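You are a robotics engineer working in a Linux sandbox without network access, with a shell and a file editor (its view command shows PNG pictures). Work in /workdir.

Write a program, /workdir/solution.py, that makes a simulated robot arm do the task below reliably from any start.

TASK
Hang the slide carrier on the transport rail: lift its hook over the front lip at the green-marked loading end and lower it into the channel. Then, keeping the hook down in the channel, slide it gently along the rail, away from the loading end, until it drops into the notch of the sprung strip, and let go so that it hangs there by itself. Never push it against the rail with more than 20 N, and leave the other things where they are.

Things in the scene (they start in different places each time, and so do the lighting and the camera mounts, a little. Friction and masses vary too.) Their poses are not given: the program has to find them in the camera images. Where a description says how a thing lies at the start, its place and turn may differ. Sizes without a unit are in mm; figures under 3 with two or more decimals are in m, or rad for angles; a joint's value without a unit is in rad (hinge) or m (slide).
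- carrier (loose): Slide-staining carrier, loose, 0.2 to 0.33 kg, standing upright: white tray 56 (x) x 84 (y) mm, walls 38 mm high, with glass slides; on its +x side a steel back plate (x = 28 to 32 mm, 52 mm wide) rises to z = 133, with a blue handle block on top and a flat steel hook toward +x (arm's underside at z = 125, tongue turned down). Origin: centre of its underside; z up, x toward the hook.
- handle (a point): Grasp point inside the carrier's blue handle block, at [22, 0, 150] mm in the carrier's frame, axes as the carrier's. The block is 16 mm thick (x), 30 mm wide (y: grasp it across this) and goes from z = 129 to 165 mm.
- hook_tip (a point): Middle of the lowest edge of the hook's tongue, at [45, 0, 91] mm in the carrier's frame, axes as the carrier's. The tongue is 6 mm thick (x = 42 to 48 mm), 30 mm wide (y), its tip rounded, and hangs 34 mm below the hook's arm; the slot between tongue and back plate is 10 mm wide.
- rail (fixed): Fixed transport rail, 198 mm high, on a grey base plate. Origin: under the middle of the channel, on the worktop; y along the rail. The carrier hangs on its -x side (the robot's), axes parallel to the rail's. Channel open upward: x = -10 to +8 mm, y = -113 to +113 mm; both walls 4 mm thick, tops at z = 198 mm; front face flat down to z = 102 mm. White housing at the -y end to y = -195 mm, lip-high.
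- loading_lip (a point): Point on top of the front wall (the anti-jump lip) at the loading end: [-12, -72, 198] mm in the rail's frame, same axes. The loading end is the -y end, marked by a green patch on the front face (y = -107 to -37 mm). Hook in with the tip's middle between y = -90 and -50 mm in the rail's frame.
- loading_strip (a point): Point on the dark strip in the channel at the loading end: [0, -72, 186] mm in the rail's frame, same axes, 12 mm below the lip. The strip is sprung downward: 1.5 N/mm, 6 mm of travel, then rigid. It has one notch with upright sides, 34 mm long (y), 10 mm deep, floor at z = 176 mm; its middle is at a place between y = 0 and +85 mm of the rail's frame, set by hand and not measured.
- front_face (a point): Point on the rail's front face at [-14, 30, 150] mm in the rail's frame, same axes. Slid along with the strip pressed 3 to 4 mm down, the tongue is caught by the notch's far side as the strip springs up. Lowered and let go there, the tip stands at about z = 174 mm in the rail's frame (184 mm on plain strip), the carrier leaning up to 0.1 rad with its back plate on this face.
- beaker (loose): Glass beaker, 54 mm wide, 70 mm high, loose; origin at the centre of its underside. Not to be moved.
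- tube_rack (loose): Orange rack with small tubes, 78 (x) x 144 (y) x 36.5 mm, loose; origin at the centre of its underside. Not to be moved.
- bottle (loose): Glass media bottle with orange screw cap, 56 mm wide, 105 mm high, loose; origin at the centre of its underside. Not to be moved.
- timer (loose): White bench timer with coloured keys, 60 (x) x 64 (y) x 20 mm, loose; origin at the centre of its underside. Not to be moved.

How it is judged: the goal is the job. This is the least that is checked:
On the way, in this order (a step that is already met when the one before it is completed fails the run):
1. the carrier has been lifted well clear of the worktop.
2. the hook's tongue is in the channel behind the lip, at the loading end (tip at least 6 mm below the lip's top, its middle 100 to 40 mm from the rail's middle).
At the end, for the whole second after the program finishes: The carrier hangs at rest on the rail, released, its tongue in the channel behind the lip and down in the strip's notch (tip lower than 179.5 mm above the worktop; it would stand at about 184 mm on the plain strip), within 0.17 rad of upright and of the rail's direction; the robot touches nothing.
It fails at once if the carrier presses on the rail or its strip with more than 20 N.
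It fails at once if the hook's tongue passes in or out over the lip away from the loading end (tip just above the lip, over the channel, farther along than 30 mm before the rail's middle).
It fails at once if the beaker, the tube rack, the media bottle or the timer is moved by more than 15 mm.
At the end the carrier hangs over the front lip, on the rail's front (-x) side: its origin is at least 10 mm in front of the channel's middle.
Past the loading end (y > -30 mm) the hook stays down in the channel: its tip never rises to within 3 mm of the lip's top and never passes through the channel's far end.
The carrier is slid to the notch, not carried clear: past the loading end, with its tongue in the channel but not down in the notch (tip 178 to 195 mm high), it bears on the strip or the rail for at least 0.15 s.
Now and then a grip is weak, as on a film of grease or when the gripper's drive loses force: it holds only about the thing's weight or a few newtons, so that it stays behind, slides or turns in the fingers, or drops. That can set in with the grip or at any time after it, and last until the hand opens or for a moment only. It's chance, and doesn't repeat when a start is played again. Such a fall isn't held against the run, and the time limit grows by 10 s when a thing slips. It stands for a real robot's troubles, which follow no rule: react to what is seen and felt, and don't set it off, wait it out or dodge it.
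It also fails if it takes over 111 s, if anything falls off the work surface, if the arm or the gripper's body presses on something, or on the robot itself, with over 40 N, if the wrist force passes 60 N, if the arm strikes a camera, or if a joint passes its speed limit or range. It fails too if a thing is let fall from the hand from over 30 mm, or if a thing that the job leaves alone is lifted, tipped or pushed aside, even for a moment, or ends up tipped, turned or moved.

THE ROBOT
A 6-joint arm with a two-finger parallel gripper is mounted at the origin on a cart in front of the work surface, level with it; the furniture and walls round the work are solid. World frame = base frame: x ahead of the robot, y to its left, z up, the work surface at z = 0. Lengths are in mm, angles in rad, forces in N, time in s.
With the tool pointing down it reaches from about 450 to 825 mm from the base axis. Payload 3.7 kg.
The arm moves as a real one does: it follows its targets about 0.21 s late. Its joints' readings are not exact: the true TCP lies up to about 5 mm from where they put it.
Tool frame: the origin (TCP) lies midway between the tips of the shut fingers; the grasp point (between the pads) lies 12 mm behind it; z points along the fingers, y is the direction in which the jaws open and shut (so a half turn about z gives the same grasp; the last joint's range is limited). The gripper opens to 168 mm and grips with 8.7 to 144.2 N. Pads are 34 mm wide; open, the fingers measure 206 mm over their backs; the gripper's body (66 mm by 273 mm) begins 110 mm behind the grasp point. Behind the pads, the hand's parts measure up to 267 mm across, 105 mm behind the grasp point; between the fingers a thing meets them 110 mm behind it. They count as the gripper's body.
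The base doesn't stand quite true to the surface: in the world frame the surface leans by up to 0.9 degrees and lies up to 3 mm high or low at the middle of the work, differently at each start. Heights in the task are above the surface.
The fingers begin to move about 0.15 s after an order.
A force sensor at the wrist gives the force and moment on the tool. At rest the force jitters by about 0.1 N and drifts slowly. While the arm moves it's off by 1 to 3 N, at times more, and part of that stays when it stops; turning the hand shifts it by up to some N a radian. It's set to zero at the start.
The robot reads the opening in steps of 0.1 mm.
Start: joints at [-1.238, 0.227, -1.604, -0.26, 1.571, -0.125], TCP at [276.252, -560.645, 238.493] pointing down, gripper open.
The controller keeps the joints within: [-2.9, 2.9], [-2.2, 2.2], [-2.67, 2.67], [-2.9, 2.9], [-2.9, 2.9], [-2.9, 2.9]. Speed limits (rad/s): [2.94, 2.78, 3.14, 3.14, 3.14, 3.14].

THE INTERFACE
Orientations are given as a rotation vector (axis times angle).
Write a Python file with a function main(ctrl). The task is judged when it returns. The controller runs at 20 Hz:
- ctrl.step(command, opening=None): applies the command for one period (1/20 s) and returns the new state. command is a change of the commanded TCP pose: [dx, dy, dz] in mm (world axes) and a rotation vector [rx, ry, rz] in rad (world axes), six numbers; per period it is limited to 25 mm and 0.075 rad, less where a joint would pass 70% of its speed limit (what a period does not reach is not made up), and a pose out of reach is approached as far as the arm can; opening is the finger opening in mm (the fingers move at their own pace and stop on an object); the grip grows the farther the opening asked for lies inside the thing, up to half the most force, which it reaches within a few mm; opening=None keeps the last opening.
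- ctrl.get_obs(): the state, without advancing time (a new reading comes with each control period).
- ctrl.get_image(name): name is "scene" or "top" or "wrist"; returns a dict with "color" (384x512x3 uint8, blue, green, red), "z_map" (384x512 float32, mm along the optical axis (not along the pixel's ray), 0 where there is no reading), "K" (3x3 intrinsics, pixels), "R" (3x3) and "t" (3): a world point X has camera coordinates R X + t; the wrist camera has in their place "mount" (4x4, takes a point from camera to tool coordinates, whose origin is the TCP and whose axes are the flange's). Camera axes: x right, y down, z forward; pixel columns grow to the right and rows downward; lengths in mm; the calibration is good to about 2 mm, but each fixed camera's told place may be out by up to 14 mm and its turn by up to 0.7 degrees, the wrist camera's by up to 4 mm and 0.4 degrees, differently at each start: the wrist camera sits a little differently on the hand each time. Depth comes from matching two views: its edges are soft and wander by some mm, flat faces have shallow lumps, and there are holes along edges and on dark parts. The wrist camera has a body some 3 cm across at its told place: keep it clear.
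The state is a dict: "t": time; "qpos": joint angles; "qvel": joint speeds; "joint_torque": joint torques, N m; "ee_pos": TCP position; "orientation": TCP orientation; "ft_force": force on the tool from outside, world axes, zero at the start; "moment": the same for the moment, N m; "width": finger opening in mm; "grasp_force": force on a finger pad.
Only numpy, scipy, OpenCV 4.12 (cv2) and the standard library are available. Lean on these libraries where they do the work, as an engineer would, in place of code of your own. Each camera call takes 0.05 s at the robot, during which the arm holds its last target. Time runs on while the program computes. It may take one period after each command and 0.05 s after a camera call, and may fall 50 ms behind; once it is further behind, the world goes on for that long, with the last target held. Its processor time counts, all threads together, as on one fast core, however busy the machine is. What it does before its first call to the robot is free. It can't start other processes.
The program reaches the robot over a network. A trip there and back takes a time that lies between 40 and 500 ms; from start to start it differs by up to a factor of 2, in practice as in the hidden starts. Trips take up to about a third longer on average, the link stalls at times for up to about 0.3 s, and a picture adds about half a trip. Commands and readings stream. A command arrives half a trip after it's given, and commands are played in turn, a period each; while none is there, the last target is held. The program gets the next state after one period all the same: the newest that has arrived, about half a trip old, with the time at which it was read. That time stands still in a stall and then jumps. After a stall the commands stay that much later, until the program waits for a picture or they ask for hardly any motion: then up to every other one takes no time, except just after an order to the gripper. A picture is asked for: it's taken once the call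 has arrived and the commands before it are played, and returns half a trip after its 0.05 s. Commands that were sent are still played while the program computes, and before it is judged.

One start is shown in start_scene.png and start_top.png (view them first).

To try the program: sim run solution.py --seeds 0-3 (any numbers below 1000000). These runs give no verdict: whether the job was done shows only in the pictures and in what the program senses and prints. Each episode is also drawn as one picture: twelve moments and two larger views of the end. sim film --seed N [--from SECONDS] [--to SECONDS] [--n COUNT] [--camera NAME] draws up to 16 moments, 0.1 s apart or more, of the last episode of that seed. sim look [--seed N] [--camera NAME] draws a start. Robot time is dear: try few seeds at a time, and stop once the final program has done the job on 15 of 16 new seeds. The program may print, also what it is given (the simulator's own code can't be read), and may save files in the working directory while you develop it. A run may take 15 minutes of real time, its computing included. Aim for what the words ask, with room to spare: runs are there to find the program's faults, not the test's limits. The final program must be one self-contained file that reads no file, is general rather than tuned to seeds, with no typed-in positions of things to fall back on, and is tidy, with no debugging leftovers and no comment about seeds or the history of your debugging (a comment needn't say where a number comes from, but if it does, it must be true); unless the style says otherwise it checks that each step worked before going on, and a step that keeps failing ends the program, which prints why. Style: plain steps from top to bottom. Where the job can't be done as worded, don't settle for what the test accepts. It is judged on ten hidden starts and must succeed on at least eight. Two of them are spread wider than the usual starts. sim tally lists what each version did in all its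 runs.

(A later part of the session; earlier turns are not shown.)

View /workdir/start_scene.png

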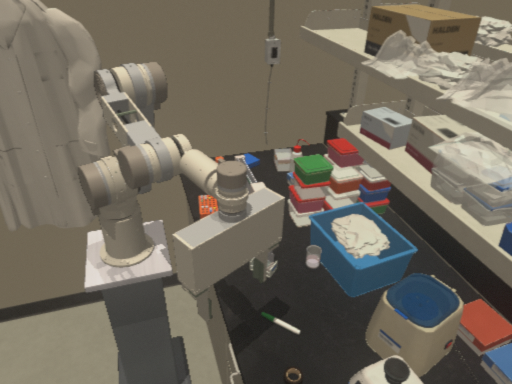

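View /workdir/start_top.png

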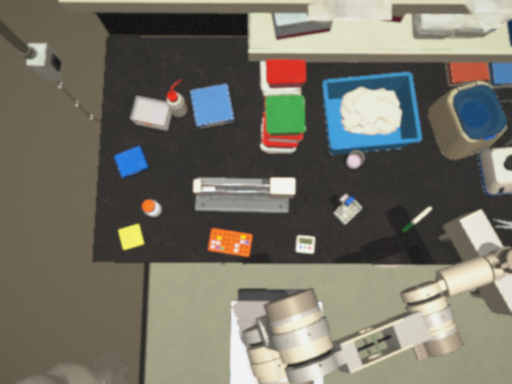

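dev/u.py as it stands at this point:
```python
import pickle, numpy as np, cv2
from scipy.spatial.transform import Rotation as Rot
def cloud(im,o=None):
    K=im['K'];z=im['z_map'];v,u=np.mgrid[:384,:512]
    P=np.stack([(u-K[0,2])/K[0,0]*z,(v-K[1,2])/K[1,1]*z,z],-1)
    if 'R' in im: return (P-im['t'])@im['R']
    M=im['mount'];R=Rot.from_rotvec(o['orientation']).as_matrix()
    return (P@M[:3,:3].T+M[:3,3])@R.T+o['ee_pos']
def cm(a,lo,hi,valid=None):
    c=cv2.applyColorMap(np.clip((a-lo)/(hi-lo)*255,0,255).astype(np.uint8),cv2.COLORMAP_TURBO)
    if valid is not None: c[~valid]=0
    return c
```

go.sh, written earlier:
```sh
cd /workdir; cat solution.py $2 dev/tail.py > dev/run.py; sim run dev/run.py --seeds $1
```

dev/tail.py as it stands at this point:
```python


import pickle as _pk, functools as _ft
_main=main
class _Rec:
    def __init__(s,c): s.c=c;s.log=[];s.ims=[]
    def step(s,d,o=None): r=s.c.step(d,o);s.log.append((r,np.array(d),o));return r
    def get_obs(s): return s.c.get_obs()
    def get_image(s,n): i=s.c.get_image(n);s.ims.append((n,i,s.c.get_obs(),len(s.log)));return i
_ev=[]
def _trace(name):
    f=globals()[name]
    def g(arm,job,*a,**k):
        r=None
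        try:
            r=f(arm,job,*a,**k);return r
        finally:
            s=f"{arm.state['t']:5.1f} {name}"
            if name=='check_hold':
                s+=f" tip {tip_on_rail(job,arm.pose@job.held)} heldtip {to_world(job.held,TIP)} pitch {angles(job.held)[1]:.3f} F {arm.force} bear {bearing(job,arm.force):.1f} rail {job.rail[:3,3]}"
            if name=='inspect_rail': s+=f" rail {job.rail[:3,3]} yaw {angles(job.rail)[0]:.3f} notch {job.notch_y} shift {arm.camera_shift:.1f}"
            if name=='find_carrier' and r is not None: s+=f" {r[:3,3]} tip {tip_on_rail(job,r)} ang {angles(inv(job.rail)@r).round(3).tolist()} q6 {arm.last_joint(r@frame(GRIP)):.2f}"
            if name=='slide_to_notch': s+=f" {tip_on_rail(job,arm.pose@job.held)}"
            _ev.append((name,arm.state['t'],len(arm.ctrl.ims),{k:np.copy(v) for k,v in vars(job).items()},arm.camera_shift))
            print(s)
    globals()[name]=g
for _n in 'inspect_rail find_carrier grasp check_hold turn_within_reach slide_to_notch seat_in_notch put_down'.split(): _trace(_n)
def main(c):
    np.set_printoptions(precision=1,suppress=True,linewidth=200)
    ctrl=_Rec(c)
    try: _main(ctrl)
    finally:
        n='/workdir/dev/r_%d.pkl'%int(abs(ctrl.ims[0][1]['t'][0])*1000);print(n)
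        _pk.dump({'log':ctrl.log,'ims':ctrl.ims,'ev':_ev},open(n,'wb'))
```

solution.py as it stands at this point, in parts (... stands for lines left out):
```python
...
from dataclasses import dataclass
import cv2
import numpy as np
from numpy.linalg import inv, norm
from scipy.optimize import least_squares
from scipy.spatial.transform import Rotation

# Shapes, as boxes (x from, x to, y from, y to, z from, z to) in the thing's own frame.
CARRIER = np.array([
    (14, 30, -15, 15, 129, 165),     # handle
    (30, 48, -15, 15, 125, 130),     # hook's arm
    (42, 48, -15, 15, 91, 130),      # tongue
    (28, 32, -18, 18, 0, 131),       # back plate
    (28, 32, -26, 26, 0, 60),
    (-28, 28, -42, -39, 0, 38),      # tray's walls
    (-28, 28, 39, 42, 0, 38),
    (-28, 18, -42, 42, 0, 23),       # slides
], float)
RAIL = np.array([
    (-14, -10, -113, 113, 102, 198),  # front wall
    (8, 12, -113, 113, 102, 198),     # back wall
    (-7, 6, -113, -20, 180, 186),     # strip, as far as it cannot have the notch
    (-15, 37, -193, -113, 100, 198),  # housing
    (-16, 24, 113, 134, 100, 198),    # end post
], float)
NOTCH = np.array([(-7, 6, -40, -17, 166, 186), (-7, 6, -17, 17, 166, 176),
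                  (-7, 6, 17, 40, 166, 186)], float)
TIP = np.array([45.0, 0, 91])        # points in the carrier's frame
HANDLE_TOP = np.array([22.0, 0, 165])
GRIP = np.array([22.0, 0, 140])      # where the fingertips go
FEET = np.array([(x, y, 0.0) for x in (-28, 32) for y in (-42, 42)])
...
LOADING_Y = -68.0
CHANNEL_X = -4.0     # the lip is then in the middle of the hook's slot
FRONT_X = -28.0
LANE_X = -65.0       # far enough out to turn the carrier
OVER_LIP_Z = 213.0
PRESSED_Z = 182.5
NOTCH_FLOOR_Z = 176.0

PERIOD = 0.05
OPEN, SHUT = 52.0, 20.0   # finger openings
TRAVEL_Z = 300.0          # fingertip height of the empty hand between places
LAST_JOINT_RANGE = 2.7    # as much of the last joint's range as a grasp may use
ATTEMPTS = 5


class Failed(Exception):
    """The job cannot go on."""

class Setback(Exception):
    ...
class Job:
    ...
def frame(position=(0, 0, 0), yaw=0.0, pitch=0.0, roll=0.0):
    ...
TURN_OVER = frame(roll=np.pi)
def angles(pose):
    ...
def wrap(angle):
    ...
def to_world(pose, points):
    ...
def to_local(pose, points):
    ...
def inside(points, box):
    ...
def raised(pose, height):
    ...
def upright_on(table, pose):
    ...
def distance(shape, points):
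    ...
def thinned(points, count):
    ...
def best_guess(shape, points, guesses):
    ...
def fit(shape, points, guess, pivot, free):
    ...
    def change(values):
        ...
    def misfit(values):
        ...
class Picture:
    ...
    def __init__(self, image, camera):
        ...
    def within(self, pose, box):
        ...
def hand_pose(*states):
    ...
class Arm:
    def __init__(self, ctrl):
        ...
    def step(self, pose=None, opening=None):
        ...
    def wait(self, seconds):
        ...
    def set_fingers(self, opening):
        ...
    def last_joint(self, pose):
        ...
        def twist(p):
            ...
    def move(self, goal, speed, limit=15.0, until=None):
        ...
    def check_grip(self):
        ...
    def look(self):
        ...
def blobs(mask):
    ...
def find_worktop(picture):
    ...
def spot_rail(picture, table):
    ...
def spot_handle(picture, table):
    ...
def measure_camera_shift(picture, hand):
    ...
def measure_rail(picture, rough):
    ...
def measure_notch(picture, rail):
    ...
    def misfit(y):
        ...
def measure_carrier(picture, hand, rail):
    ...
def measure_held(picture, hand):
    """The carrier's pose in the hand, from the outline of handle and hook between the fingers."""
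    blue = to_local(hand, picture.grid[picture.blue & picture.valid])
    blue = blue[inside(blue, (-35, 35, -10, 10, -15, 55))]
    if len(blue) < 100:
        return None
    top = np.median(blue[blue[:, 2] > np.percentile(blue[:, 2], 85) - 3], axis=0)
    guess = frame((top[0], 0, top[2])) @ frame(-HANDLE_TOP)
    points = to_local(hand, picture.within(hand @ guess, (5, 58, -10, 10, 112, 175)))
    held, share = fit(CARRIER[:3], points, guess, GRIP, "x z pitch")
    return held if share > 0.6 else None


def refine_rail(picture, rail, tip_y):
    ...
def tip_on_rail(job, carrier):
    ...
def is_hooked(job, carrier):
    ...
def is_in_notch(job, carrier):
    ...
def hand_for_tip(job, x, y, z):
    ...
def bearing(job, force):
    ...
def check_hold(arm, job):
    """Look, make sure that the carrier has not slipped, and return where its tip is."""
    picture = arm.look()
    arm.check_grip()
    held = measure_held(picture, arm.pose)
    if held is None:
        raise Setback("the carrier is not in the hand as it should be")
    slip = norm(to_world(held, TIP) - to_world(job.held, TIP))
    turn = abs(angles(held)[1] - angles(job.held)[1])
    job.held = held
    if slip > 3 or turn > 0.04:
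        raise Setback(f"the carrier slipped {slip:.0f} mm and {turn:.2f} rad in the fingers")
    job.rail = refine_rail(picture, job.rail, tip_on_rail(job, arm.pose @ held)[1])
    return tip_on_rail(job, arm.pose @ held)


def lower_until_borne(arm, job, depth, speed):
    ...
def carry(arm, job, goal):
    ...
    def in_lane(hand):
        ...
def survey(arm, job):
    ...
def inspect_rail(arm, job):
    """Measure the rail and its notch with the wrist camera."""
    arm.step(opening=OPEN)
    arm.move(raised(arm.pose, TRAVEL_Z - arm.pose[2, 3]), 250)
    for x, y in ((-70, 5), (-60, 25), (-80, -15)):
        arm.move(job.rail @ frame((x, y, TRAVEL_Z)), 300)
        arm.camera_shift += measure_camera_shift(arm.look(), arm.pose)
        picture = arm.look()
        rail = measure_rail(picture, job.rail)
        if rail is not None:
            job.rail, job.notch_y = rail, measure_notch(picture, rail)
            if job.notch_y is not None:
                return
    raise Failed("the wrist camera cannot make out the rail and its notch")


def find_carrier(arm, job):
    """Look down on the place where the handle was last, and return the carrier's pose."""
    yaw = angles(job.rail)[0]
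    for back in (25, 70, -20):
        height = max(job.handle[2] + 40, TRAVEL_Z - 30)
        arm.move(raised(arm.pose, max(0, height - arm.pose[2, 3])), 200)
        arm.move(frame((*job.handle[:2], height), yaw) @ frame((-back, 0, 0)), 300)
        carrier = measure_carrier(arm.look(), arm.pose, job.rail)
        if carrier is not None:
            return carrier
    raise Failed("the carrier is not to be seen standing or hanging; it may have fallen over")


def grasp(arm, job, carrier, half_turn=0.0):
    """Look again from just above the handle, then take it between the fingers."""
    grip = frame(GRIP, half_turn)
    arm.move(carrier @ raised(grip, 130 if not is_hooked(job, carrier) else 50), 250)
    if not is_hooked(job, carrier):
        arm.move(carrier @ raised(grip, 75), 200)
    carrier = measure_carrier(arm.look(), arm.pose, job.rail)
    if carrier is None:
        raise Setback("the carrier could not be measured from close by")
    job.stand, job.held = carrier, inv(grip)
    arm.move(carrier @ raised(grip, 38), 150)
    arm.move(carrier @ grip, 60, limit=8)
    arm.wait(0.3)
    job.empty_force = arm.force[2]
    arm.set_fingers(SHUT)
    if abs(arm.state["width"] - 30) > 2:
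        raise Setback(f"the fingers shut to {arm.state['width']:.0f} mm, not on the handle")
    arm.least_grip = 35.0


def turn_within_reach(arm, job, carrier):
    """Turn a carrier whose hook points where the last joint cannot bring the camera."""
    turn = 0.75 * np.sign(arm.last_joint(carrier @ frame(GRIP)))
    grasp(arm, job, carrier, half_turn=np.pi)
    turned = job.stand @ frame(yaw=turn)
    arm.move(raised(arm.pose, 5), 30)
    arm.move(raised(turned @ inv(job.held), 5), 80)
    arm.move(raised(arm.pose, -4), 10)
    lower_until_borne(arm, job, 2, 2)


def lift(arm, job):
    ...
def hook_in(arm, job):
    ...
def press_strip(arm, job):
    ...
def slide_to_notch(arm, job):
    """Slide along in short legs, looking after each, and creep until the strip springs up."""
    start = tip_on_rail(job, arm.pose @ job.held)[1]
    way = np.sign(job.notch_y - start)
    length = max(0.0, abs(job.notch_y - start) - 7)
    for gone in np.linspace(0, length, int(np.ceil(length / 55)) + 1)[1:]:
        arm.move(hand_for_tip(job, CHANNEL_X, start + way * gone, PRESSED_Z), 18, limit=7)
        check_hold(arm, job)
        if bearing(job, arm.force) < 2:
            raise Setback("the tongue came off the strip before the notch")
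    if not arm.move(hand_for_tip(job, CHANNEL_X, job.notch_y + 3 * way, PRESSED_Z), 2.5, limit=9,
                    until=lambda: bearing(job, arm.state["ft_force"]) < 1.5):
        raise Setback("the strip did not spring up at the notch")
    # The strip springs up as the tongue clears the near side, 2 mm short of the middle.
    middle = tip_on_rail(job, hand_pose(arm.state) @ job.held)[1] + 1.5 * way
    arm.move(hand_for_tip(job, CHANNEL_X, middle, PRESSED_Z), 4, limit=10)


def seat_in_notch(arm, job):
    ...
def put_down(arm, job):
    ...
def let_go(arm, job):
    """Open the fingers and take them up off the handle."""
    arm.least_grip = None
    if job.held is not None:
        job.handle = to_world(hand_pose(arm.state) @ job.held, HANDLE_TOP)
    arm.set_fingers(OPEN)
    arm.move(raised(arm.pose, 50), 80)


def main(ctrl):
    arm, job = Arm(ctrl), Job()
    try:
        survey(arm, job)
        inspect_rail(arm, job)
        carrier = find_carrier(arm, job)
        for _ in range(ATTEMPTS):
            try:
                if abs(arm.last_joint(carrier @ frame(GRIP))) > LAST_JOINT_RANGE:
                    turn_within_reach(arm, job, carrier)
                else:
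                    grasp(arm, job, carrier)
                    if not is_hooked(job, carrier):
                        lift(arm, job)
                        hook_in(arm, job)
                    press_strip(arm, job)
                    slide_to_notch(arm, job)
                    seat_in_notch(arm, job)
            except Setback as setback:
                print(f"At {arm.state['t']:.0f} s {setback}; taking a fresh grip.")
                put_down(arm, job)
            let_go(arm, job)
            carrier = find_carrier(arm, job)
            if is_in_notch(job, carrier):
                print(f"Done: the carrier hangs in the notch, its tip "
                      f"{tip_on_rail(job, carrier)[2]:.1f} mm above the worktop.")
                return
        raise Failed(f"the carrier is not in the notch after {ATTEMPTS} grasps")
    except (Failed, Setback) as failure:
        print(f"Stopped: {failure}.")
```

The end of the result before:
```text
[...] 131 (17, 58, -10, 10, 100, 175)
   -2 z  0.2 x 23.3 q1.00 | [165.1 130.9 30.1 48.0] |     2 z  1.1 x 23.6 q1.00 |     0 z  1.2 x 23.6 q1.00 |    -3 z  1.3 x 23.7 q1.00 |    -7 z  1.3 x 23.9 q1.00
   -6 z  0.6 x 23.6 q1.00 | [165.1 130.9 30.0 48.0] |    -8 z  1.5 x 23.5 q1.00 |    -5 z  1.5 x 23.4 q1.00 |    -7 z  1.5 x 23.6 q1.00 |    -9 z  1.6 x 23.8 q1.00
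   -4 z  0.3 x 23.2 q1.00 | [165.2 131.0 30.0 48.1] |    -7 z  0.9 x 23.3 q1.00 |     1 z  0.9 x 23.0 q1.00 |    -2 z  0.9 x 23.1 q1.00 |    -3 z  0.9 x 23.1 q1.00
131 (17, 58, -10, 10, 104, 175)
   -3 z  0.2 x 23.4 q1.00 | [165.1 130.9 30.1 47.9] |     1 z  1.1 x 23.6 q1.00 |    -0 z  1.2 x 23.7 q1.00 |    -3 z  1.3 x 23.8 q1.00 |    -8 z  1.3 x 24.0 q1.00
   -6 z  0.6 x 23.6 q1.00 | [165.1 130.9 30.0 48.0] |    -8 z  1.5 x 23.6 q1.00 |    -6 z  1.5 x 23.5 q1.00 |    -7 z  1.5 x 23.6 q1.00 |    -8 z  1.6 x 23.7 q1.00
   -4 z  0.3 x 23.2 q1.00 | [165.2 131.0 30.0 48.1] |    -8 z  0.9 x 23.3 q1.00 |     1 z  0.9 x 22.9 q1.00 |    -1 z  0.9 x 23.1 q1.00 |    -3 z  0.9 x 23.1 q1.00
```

```bash
cd /workdir; python3 - <<'E'
s=open('solution.py').read()
def rep(a,b):
    global s
    assert s.count(a)==1,(a,s.count(a)); s=s.replace(a,b)
rep("125, 130),","125, 131),"); rep("91, 130),","91, 131),")
rep("(5, 58, -10, 10, 112, 175)","(5, 58, -10, 10, 106, 175)")
rep("""        arm.camera_shift += measure_camera_shift(arm.look(), arm.pose)
        picture = arm.look()
""","""        picture = arm.look()
        shift = measure_camera_shift(picture, arm.pose)
        arm.camera_shift += shift
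        picture.points -= shift * arm.pose[:3, 1]
""")
rep("""    arm.move(carrier @ raised(grip, 130 if not is_hooked(job, carrier) else 50), 250)
    if not is_hooked(job, carrier):
        arm.move(carrier @ raised(grip, 75), 200)
    carrier = measure_carrier(arm.look(), arm.pose, job.rail)
    if carrier is None:
        raise Setback("the carrier could not be measured from close by")
""","""    above = carrier @ raised(grip, HOVER)
    offset = inv(arm.pose) @ above
    if norm(offset[:3, 3]) > 20 or abs(angles(offset)[0]) > 0.15:
        arm.move(above, 250)
        carrier = measure_carrier(arm.look(), arm.pose, job.rail)
        if carrier is None:
            raise Setback("the carrier could not be measured from close by")
""")
rep('"""Look again from just above the handle, then take it between the fingers."""','"""Take the handle between the fingers, after a look from just above it."""')
rep("LAST_JOINT_RANGE = 2.7 ","HOVER = 78.0              # fingertips above GRIP for a close look, higher than the rail\nLAST_JOINT_RANGE = 2.7 ")
rep("arm.move(raised(arm.pose, 50), 80)","arm.move(raised(arm.pose, HOVER), 120)")
rep("""    turn = 0.75 * np.sign(arm.last_joint(carrier @ frame(GRIP)))
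""","""    needed = arm.last_joint(carrier @ frame(GRIP))
    turn = needed - np.sign(needed) * (LAST_JOINT_RANGE - 0.25)
""")
rep("""            carrier = find_carrier(arm, job)
            if is_in""","""            carrier = measure_carrier(arm.look(), arm.pose, job.rail)
            if carrier is None:
                carrier = find_carrier(arm, job)
            if is_in""")
rep("2.5, limit=9,","2.5, limit=12,")
rep("clears the near side, 2 mm short of the middle.","clears the near side, just short of the middle.")
rep("+ 1.5 * way","+ 2.5 * way")
open('solution.py','w').write(s)
E
cat >> dev/tail.py <<'E'
_mc=measure_carrier
def measure_carrier(picture,hand,rail):
    r=_mc(picture,hand,rail)
    print('      carrier',None if r is None else f"{r[:3,3]} tip {to_local(rail,to_world(r,TIP))} ang {angles(inv(rail)@r).round(3).tolist()}")
    return r
E
sed -i "s/'inspect_rail find_carrier grasp/'inspect_rail let_go grasp/" dev/tail.py
bash dev/go.sh 2-7
```

```text
seed 2: ran (64.29 s, 0.82 s of it while the program computed)
  peaks (forces smoothed over 0.04 s; joint_speed as a share of its limit): {'wrist_N': 12.44, 'joint_speed': 0.4}
  printed:
      6.0 inspect_rail rail [548.4 121.7   2.1] yaw -0.130 notch 50.5 shift -0.3
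          carrier [ 409.  -246.7   -2.4] tip [ -69.2 -343.5   90.8] ang [1.073, 0.001, -0.003]
          carrier [ 410.6 -247.9   -2.3] tip [ -67.4 -344.8   91. ] ang [1.066, -0.0, -0.005]
     16.1 grasp
     17.9 check_hold tip [ -66.8 -343.5  105.2] heldtip [ 24.2   0.  -52.7] pitch -0.006 F [-0.3  0.4 -3.2] bear -0.8 rail [548.4 121.7   2.1]
    At 18 s the carrier slipped 4 mm and 0.01 rad in the fingers; taking a fresh grip.
     21.4 put_down
     23.6 let_go
          carrier [ 412.  -247.9   -1.4] tip [ -66.2 -344.5   91.9] ang [1.068, -0.0, -0.006]
     27.9 grasp
     29.7 check_hold tip [ -66.  -344.1  109.4] heldtip [ 23.2   0.  -49.6] pitch -0.005 F [-0.4  0.3 -3. ] bear -0.5 rail [548.4 121.7   2.1]
     35.8 check_hold tip [-30.  -68.  213.4] heldtip [ 23.1   0.  -49.6] pitch -0.002 F [ 0.1  0.2 -3.2] bear -0.2 rail [550.3 121.4   1.8]
     38.3 check_hold tip [ -3.6 -67.9 206.8] heldtip [ 23.4   0.  -49.5] pitch -0.007 F [ 0.   0.1 -3. ] bear -0.0 rail [550.2 121.4   2. ]
     42.1 check_hold tip [ -4.  -68.2 182.4] heldtip [ 23.4   0.  -49.5] pitch -0.005 F [-0.4 -0.8  2.2] bear 5.2 rail [550.2 121.4   2.2]
     45.6 check_hold tip [ -3.5 -30.9 182.2] heldtip [ 23.3   0.  -49.6] pitch -0.003 F [-0.4 -0.8  2.6] bear 5.6 rail [549.6 121.5   2.4]
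     49.0 check_hold tip [ -3.3   6.2 182.5] heldtip [ 23.5   0.  -49.4] pitch -0.008 F [-0.2 -0.9  2.4] bear 5.4 rail [549.1 121.6   2.5]
     52.5 check_hold tip [ -3.7  43.5 182.4] heldtip [ 23.3   0.  -49.6] pitch -0.002 F [-0.3 -0.8  2.3] bear 5.3 rail [548.6 121.6   2.4]
     55.2 slide_to_notch [ -4.   50.4 182.5]
     56.5 check_hold tip [ -3.5  50.4 182.4] heldtip [ 23.5   0.  -49.5] pitch -0.008 F [ 0.   0.4 -3.1] bear -0.1 rail [548.3 121.7   2.6]
     59.3 seat_in_notch
     61.3 let_go
          carrier [508.9 176.6  84. ] tip [ -5.9  51.  174.2] ang [-0.01, -0.053, -0.013]
    Done: the carrier hangs in the notch, its tip 174.2 mm above the worktop.
    /workdir/dev/r_88021.pkl
seed 3: ran (58.96 s, 0.82 s of it while the program computed)
  peaks (forces smoothed over 0.04 s; joint_speed as a share of its limit): {'wrist_N': 8.12, 'joint_speed': 0.4}
  printed:
      5.7 inspect_rail rail [551.7 134.    2.3] yaw 0.071 notch 8.5 shift 0.4
          carrier [ 504.7 -294.6   -0.3] tip [ -60.8 -382.    93.3] ang [1.192, 0.002, -0.001]
          carrier [ 503.5 -294.8    0.2] tip [ -62.1 -381.7   93.6] ang [1.194, 0.007, -0.004]
     15.7 grasp
     17.3 check_hold tip [ -62.  -381.8  112.2] heldtip [ 22.7   0.  -48.3] pitch -0.007 F [-0.4 -0.1 -2.9] bear -0.1 rail [551.7 134.    2.3]
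    At 18 s the grip lost its force; taking a fresh grip.
     21.7 put_down
     23.7 let_go
          carrier [ 503.9 -294.7    1.1] tip [ -62.5 -381.3   94.5] ang [1.209, 0.007, -0.005]
     27.8 grasp
     29.5 check_hold tip [ -62.  -380.8  112.2] heldtip [ 23.4   0.  -49.3] pitch -0.007 F [-0.3 -0.1 -2.8] bear 0.1 rail [551.7 134.    2.3]
     35.8 check_hold tip [-29.1 -68.  213. ] heldtip [ 23.3   0.  -49.3] pitch -0.006 F [-0.2  0.1 -2.8] bear 0.0 rail [552.8 134.    2.5]
     38.1 check_hold tip [ -3.8 -68.  206.7] heldtip [ 23.3   0.  -49.3] pitch -0.003 F [-0.2  0.1 -2.8] bear 0.0 rail [552.7 134.    2.7]
     41.8 check_hold tip [ -3.8 -68.  182.3] heldtip [ 23.4   0.  -49.2] pitch -0.009 F [-0.5 -0.9  3.3] bear 6.1 rail [552.7 134.    3.1]
     45.0 check_hold tip [ -3.6 -33.3 182.5] heldtip [ 23.6   0.  -49.2] pitch -0.011 F [-0.3 -1.2  3. ] bear 5.8 rail [552.4 134.    3. ]
     48.2 check_hold tip [ -3.7   1.5 182.8] heldtip [ 23.6   0.  -49.2] pitch -0.011 F [-0.2 -1.   2.3] bear 5.2 rail [552.1 134.    2.8]
     50.8 slide_to_notch [ -4.    7.9 182.5]
     51.9 check_hold tip [ -4.2   7.9 182.6] heldtip [ 23.3   0.  -49.2] pitch -0.006 F [-0.2  0.1 -2.8] bear 0.1 rail [552.1 134.    2.7]
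     54.2 seat_in_notch
     56.2 let_go
          carrier [504.3 138.9  83.2] tip [ -6.3   9.4 174.5] ang [0.006, -0.057, -0.001]
    Done: the carrier hangs in the notch, its tip 174.5 mm above the worktop.
    /workdir/dev/r_64043.pkl
seed 4: ran (53.09 s, 0.76 s of it while the program computed)
  peaks (forces smoothed over 0.04 s; joint_speed as a share of its limit): {'wrist_N': 4.11, 'joint_speed': 0.41}
  printed:
      6.4 inspect_rail rail [531.8 225.    2.4] yaw -0.115 notch 52.5 shift 0.2
          carrier [ 487.6 -168.6    3.4] tip [  20.7 -355.4   92.7] ang [1.115, 0.001, -0.003]
          carrier [ 486.4 -168.3    3.9] tip [  19.4 -354.9   93. ] ang [1.118, 0.005, -0.005]
     16.6 grasp
     18.4 check_hold tip [  19.3 -354.7  111.3] heldtip [ 23.2   0.  -48.6] pitch -0.002 F [ 1.2  0.1 -2.6] bear -0.2 rail [531.8 225.    2.4]
     25.1 check_hold tip [-29.8 -67.9 213.2] heldtip [ 23.3   0.  -48.6] pitch -0.003 F [ 0.5 -0.2 -2.7] bear -0.0 rail [533.8 224.8   2.2]
     27.6 check_hold tip [ -4.2 -68.  206.7] heldtip [ 23.1   0.  -48.6] pitch -0.000 F [ 0.5 -0.1 -2.4] bear 0.3 rail [533.8 224.8   2.5]
     31.4 check_hold tip [ -3.6 -68.  182.4] heldtip [ 23.4   0.  -48.5] pitch -0.005 F [ 0.4 -0.1  2.7] bear 5.3 rail [533.8 224.8   2.7]
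     35.0 check_hold tip [ -4.1 -30.2 182.4] heldtip [ 23.3   0.  -48.6] pitch -0.004 F [ 0.4 -1.5  2.8] bear 5.4 rail [533.7 224.8   2.7]
     38.5 check_hold tip [ -3.9   7.7 182.7] heldtip [ 23.4   0.  -48.6] pitch -0.003 F [ 0.5 -1.5  2.6] bear 5.3 rail [533.7 224.8   2.6]
     42.0 check_hold tip [ -3.6  45.5 182.6] heldtip [ 23.5   0.  -48.5] pitch -0.007 F [ 0.5 -1.3  2.3] bear 4.9 rail [533.4 224.8   2.5]
     44.2 slide_to_notch [ -4.   51.1 182.5]
     45.5 check_hold tip [ -4.2  51.1 182.4] heldtip [ 23.2   0.  -48.6] pitch -0.003 F [ 0.6 -0.3 -2.6] bear 0.0 rail [533.4 224.8   2.5]
     48.0 seat_in_notch
     50.1 let_go
          carrier [495.1 280.3  84.3] tip [ -5.6  51.  174.8] ang [-0.036, -0.059, -0.018]
    Done: the carrier hangs in the notch, its tip 174.8 mm above the worktop.
    /workdir/dev/r_80076.pkl
seed 5: ran (51.42 s, 0.65 s of it while the program computed)
  peaks (forces smoothed over 0.04 s; joint_speed as a share of its limit): {'wrist_N': 4.2, 'joint_speed': 0.31}
  printed:
      7.0 inspect_rail rail [515.3 131.2   2. ] yaw 0.117 notch 0.5 shift -0.8
          carrier [ 406.3 -255.2   -3.1] tip [-121.4 -339.    92. ] ang [0.785, 0.002, -0.003]
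          carrier [ 404.9 -252.8   -3.1] tip [-123.5 -335.5   92. ] ang [0.814, 0.002, -0.003]
     17.6 grasp
     19.6 check_hold tip [-123.1 -334.8  110.4] heldtip [ 23.5   0.  -48.5] pitch -0.010 F [-0.  -0.9 -2.4] bear 0.2 rail [515.3 131.2   2. ]
     25.8 check_hold tip [-29.8 -68.1 213.5] heldtip [ 23.3   0.  -48.6] pitch -0.008 F [-0.2 -0.6 -2.4] bear -0.0 rail [516.8 131.4   1.6]
     28.4 check_hold tip [ -3.9 -68.  206.6] heldtip [ 23.3   0.  -48.7] pitch -0.005 F [-0.3 -0.6 -2.5] bear -0.2 rail [516.7 131.4   1.9]
     32.4 check_hold tip [ -3.6 -68.  182.6] heldtip [ 23.6   0.  -48.5] pitch -0.013 F [-0.5 -1.3  3.3] bear 5.7 rail [516.7 131.4   2.1]
     35.8 check_hold tip [ -3.7 -37.3 182.3] heldtip [ 23.7   0.  -48.5] pitch -0.015 F [-0.1 -2.1  3.4] bear 5.8 rail [516.3 131.3   2.1]
     39.1 check_hold tip [ -3.7  -6.4 182.6] heldtip [ 23.7   0.  -48.5] pitch -0.015 F [-0.2 -2.   2.6] bear 4.9 rail [516.  131.3   2.1]
     41.8 slide_to_notch [ -4.    0.2 182.5]
     43.2 check_hold tip [ -3.9   0.1 182.5] heldtip [ 23.5   0.  -48.6] pitch -0.011 F [-0.4 -0.7 -2.4] bear -0.0 rail [515.8 131.3   2. ]
     45.9 seat_in_notch
     48.1 let_go
          carrier [471.2 122.1  83.4] tip [ -5.7  -0.5 175.1] ang [-0.02, -0.062, -0.034]
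    Done: the carrier hangs in the notch, its tip 175.1 mm above the worktop.
    /workdir/dev/r_76061.pkl
seed 6: ran (65.58 s, 1.02 s of it while the program computed)
  peaks (forces smoothed over 0.04 s; joint_speed as a share of its limit): {'wrist_N': 5.35, 'joint_speed': 0.45}
  printed:
      5.7 inspect_rail rail [552.4 114.1   8.6] yaw -0.010 notch 84.0 shift -1.1
          carrier [ 441.7 -308.9    8.3] tip [-141.7 -395.7   92.8] ang [2.47, 0.002, 0.002]
          carrier [ 443.  -309.2    8.4] tip [-140.6 -396.1   92.9] ang [2.468, 0.003, -0.0]
     15.4 grasp
     18.2 turn_within_reach
     20.1 let_go
          carrier [ 443.6 -308.3    9.2] tip [-149.5 -420.6   93.8] ang [3.085, 0.001, 0.003]
          carrier [ 443.2 -310.     9.3] tip [-150.6 -422.6   93.6] ang [3.102, 0.008, 0.008]
     28.6 grasp
     30.3 check_hold tip [-151.5 -422.3  111.4] heldtip [ 23.8   0.  -49.1] pitch -0.008 F [ 0.1 -1.  -2.6] bear -0.1 rail [552.4 114.1   8.6]
     36.6 check_hold tip [-29.3 -68.1 213.2] heldtip [ 23.6   0.  -49. ] pitch -0.008 F [-1.  -0.  -2.7] bear -0.1 rail [553.5 114.1   8.6]
     38.9 check_hold tip [ -3.8 -68.  206.6] heldtip [ 23.9   0.  -49. ] pitch -0.008 F [-0.9 -0.1 -2.5] bear 0.0 rail [553.6 114.1   8.9]
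     42.6 check_hold tip [ -4.  -68.  182.6] heldtip [ 23.8   0.  -48.9] pitch -0.012 F [-1.1 -0.7  2.1] bear 4.7 rail [553.6 114.1   9. ]
     46.5 check_hold tip [ -3.9 -19.7 182.4] heldtip [ 23.7   0.  -49. ] pitch -0.009 F [-0.9 -0.9  2.5] bear 5.0 rail [553.3 114.1   8.9]
     50.5 check_hold tip [ -3.6  28.7 182.8] heldtip [ 23.7   0.  -49. ] pitch -0.010 F [-0.8 -0.9  2.4] bear 5.0 rail [552.9 114.1   8.7]
     54.5 check_hold tip [ -3.5  77.  182.8] heldtip [ 23.8   0.  -48.9] pitch -0.010 F [-0.7 -0.8  2.3] bear 4.9 rail [552.4 114.1   8.4]
     57.2 slide_to_notch [ -4.   83.8 182.5]
     58.3 check_hold tip [ -3.9  83.8 182.5] heldtip [ 23.8   0.  -48.9] pitch -0.011 F [-0.8  0.1 -2.6] bear -0.1 rail [552.3 114.1   8.4]
     60.8 seat_in_notch
     62.8 let_go
          carrier [508.7 198.6  91. ] tip [ -5.9  85.4 174.9] ang [0.006, -0.06, -0.005]
    Done: the carrier hangs in the notch, its tip 174.9 mm above the worktop.
    /workdir/dev/r_39029.pkl
seed 7: ran (53.09 s, 0.63 s of it while the program computed)
  peaks (forces smoothed over 0.04 s; joint_speed as a share of its limit): {'wrist_N': 4.28, 'joint_speed': 0.44}
  printed:
      5.9 inspect_rail rail [536.2  40.3   4.7] yaw -0.069 notch 25.5 shift 1.2
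          carrier [ 501.7 -412.4   -1.4] tip [ -46.8 -465.6   91.5] ang [-2.877, -0.001, 0.003]
          carrier [ 504.4 -411.9   -0.1] tip [ -45.  -465.8   92.2] ang [-2.862, 0.011, 0.003]
     17.9 grasp
     19.8 check_hold tip [ -45.9 -465.7  110.8] heldtip [ 24.    0.  -48.3] pitch -0.007 F [-0.3 -0.6 -2.9] bear -0.2 rail [536.2  40.3   4.7]
     26.9 check_hold tip [-28.7 -68.  213.4] heldtip [ 24.4   0.  -48.1] pitch -0.015 F [-0.4  0.3 -2.7] bear 0.3 rail [537.3  40.3   4.5]
     29.5 check_hold tip [ -3.7 -68.  206.7] heldtip [ 24.6   0.  -48.1] pitch -0.017 F [-0.4  0.3 -2.6] bear 0.3 rail [537.2  40.3   4.8]
     33.4 check_hold tip [ -4.3 -68.1 182.3] heldtip [ 24.5   0.  -48.1] pitch -0.017 F [-0.7 -0.5  3.4] bear 6.3 rail [537.6  40.2   5. ]
     37.3 check_hold tip [ -4.  -24.7 182.3] heldtip [ 24.3   0.  -48.1] pitch -0.011 F [-0.5 -1.2  3.4] bear 6.3 rail [537.2  40.3   5.1]
     41.2 check_hold tip [ -3.7  18.5 182.5] heldtip [ 24.3   0.  -48.2] pitch -0.012 F [-0.5 -1.   2.6] bear 5.6 rail [537.1  40.3   5.1]
     43.9 slide_to_notch [ -4.   24.9 182.5]
     45.2 check_hold tip [ -4.   24.9 182.5] heldtip [ 24.2   0.  -48.2] pitch -0.011 F [-0.4  0.1 -2.7] bear 0.2 rail [536.9  40.3   5. ]
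     47.8 seat_in_notch
     50.0 let_go
          carrier [492.8  66.4  86.4] tip [ -6.1  25.6 174.8] ang [0.004, -0.061, -0.013]
    Done: the carrier hangs in the notch, its tip 174.8 mm above the worktop.
    /workdir/dev/r_49207.pkl
seed 2 drawn, picture: /workdir/pics/film_15_2.png
seed 3 drawn, picture: /workdir/pics/film_15_3.png
seed 4 drawn, picture: /workdir/pics/film_15_4.png
seed 5 drawn, picture: /workdir/pics/film_15_5.png
seed 6 drawn, picture: /workdir/pics/film_15_6.png
seed 7 drawn, picture: /workdir/pics/film_15_7.png
6 run
```

```bash
cd /workdir; cat > dev/inj_t.py <<'E'

FAULT=@F@
_inj={'left':None,'on':0,'want':None,'done':False}
def _arm(name):
    f=globals()[name]
    def g(*a,**k):
        if not _inj['done']: _inj['done']=True;_inj['left']=int(FAULT[1]*20)
        return f(*a,**k)
    globals()[name]=g
_arm(FAULT[0])
_Arm_init=Arm.__init__
def _init(self,ctrl):
    _Arm_init(self,ctrl);st=ctrl.step
    def step(d,o=None):
        if o is not None:
            _inj['want']=o
            if o>35: _inj['on']=0
        if _inj['left'] is not None:
            _inj['left']-=1
            if _inj['left']<=0: _inj['left']=None;_inj['on']=int(FAULT[3]*20);print('INJECT',FAULT,ctrl.get_obs()['t'])
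        on=_inj['on']>0
        if on: _inj['on']-=1
        r=st(d,FAULT[2] if on else _inj['want'])
        if FAULT[4] and _inj['done'] and r['width']>27 and _inj['want']==20: r=dict(r,grasp_force=72.)
        return r
    ctrl.step=step
Arm.__init__=_init
E
cat > dev/inj.sh <<'E'
cd /workdir; sed "s/@F@/$2/" dev/inj_t.py > dev/inj.py; bash dev/go.sh $1 dev/inj.py | cut -c1-170 | awk '/check_hold/{if(++n>=2 && n<=4)print;next}{print}'
E
bash dev/inj.sh 8 "('hook_in',2.0,30.3,0.6,False)"; bash dev/inj.sh 9 "('hook_in',4.6,30.1,30,True)"; bash dev/inj.sh 10 "('slide_to_notch',4.0,30.2,0.5,False)"
```

```text
seed 8: ran (36.35 s, 0.63 s of it while the program computed)
  peaks (forces smoothed over 0.04 s; joint_speed as a share of its limit): {'wrist_N': 3.34, 'joint_speed': 0.33}
  printed:
      6.3 inspect_rail rail [586.  271.3   3.1] yaw 0.155 notch 74.5 shift 1.6
          carrier [ 543.  -367.2    3.5] tip [-110.7 -590.9   90.5] ang [0.821, 0.004, -0.002]
          carrier [ 544.4 -366.8    3.9] tip [-109.9 -590.4   91.1] ang [0.828, 0.0, -0.006]
     16.7 grasp
    INJECT ('hook_in', 2.0, 30.3, 0.6, False) 21.475
    At 22 s the grip lost its force; taking a fresh grip.
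    While putting it down, the carrier left the fingers.
     23.1 put_down
     25.1 let_go
          carrier None
          carrier None
          carrier None
          carrier None
    Stopped: the carrier is not to be seen standing or hanging; it may have fallen over.
    /workdir/dev/r_66797.pkl
seed 8 drawn, picture: /workdir/pics/film_16_8.png
1 run
seed 9: stopped at 16.33 s: the arm or the gripper's body pressed on something with over 40 N (gripper body/arm wrist3 on box_stack_far_c23) (16.33 s, 0.4 s of it while t
  peaks (forces smoothed over 0.04 s; joint_speed as a share of its limit): {'wrist_N': 42.47, 'joint_speed': 0.33}
  printed:
      6.3 inspect_rail rail [495.9 209.6   3.6] yaw 0.151 notch 61.5 shift -1.6
          carrier [ 465.2 -239.3    6.2] tip [ -66.  -470.6   92.5] ang [-0.783, -0.003, -0.002]
          carrier [ 651.2 -240.9    5. ] tip [ 127.1 -458.8   93.2] ang [-0.175, -0.066, -0.187]
     16.1 grasp
    /workdir/dev/r_82657.pkl
seed 9 drawn, picture: /workdir/pics/film_17_9.png
1 run
seed 10: ran (3.78 s, 0.12 s of it while the program computed)
  peaks (forces smoothed over 0.04 s; joint_speed as a share of its limit): {'wrist_N': 0.02, 'joint_speed': 0.0}
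  printed:
    Stopped: the top camera does not show both the rail and the carrier.
    /workdir/dev/r_69495.pkl
1 run
```

```bash
cd /workdir; python3 - <<'E'
import sys,pickle;sys.path.insert(0,'.');sys.path.insert(0,'dev')
from solution import *
from u import cm
np.set_printoptions(linewidth=200,suppress=True,precision=1)
a=pickle.load(open('dev/r_66797.pkl','rb'));b=pickle.load(open('dev/r_82657.pkl','rb'));c=pickle.load(open('dev/r_69495.pkl','rb'))
im=c['ims'][0][1];v=frame(im['t']);v[:3,:3]=im['R'];p=Picture(im,inv(v));t=find_worktop(p);print(spot_rail(p,t),spot_handle(p,t),t)
g=to_local(t,p.grid)
for bl in blobs(p.blue):
    q=g[bl&p.valid];print(bl.sum(),len(q),np.percentile(q[:,2],[10,50,85,100]) if len(q) else '',np.median(q,0))
for bl in blobs(p.valid & (np.abs(g[..., 2] - 198) < 22)):
    if bl.sum()>200: print(cv2.minAreaRect(g[bl][:,:2].astype(np.float32)))
z=lambda x:cv2.resize(x[100:292,170:426],None,fx=2,fy=2,interpolation=0)
r1=np.hstack([a['ims'][-5][1]['color'],a['ims'][-4][1]['color'],a['ims'][-3][1]['color']])
r2=np.hstack([b['ims'][3][1]['color'],z(im['color']),z(cm(g[...,2],0,260,p.valid))])
cv2.imwrite('m.png',np.vstack([r1,r2]))
E
sim film --seed 8 --from 21.4 --to 22.6 --n 12 --camera scene
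```

View /workdir/m.png

```text
None [ 507.5 -312.3  149.7] [[ 1.   0.   0.   0. ]
 [ 0.   1.  -0.   0. ]
 [-0.   0.   1.   4.9]
 [ 0.   0.   0.   1. ]]
4220 3714 [  4.4  92.9 136.1 158.3] [ 806.2 -331.    92.9]
1866 1857 [195.4 202.7 208.1 221.9] [ 770.6 -657.3  202.7]
1231 1226 [42.2 50.2 55.6 67.6] [849.2 248.5  50.2]
764 758 [ 9.1 27.7 34.5 44.4] [638.8 538.8  27.7]
537 532 [42.9 50.3 56.8 93.8] [ 971.3 -835.6   50.3]
332 329 [376.4 401.4 422.7 431.6] [ 957.3 -693.7  401.4]
57 39 [113.  146.2 155.7 163.6] [ 505.7 -309.3  146.2]
29 29 [-10.3  -1.3   4.    9.5] [ 381.9 -842.8   -1.3]
((780.4860229492188, -657.34423828125), (188.69810485839844, 169.44700622558594), 20.705034255981445)
((551.171875, 664.6433715820312), (22.94955062866211, 1152.2310791015625), 89.70602416992188)
((559.4534912109375, 98.59558868408203), (272.68865966796875, 51.64677810668945), 84.81346130371094)
picture: /workdir/pics/part_1_8.png
```

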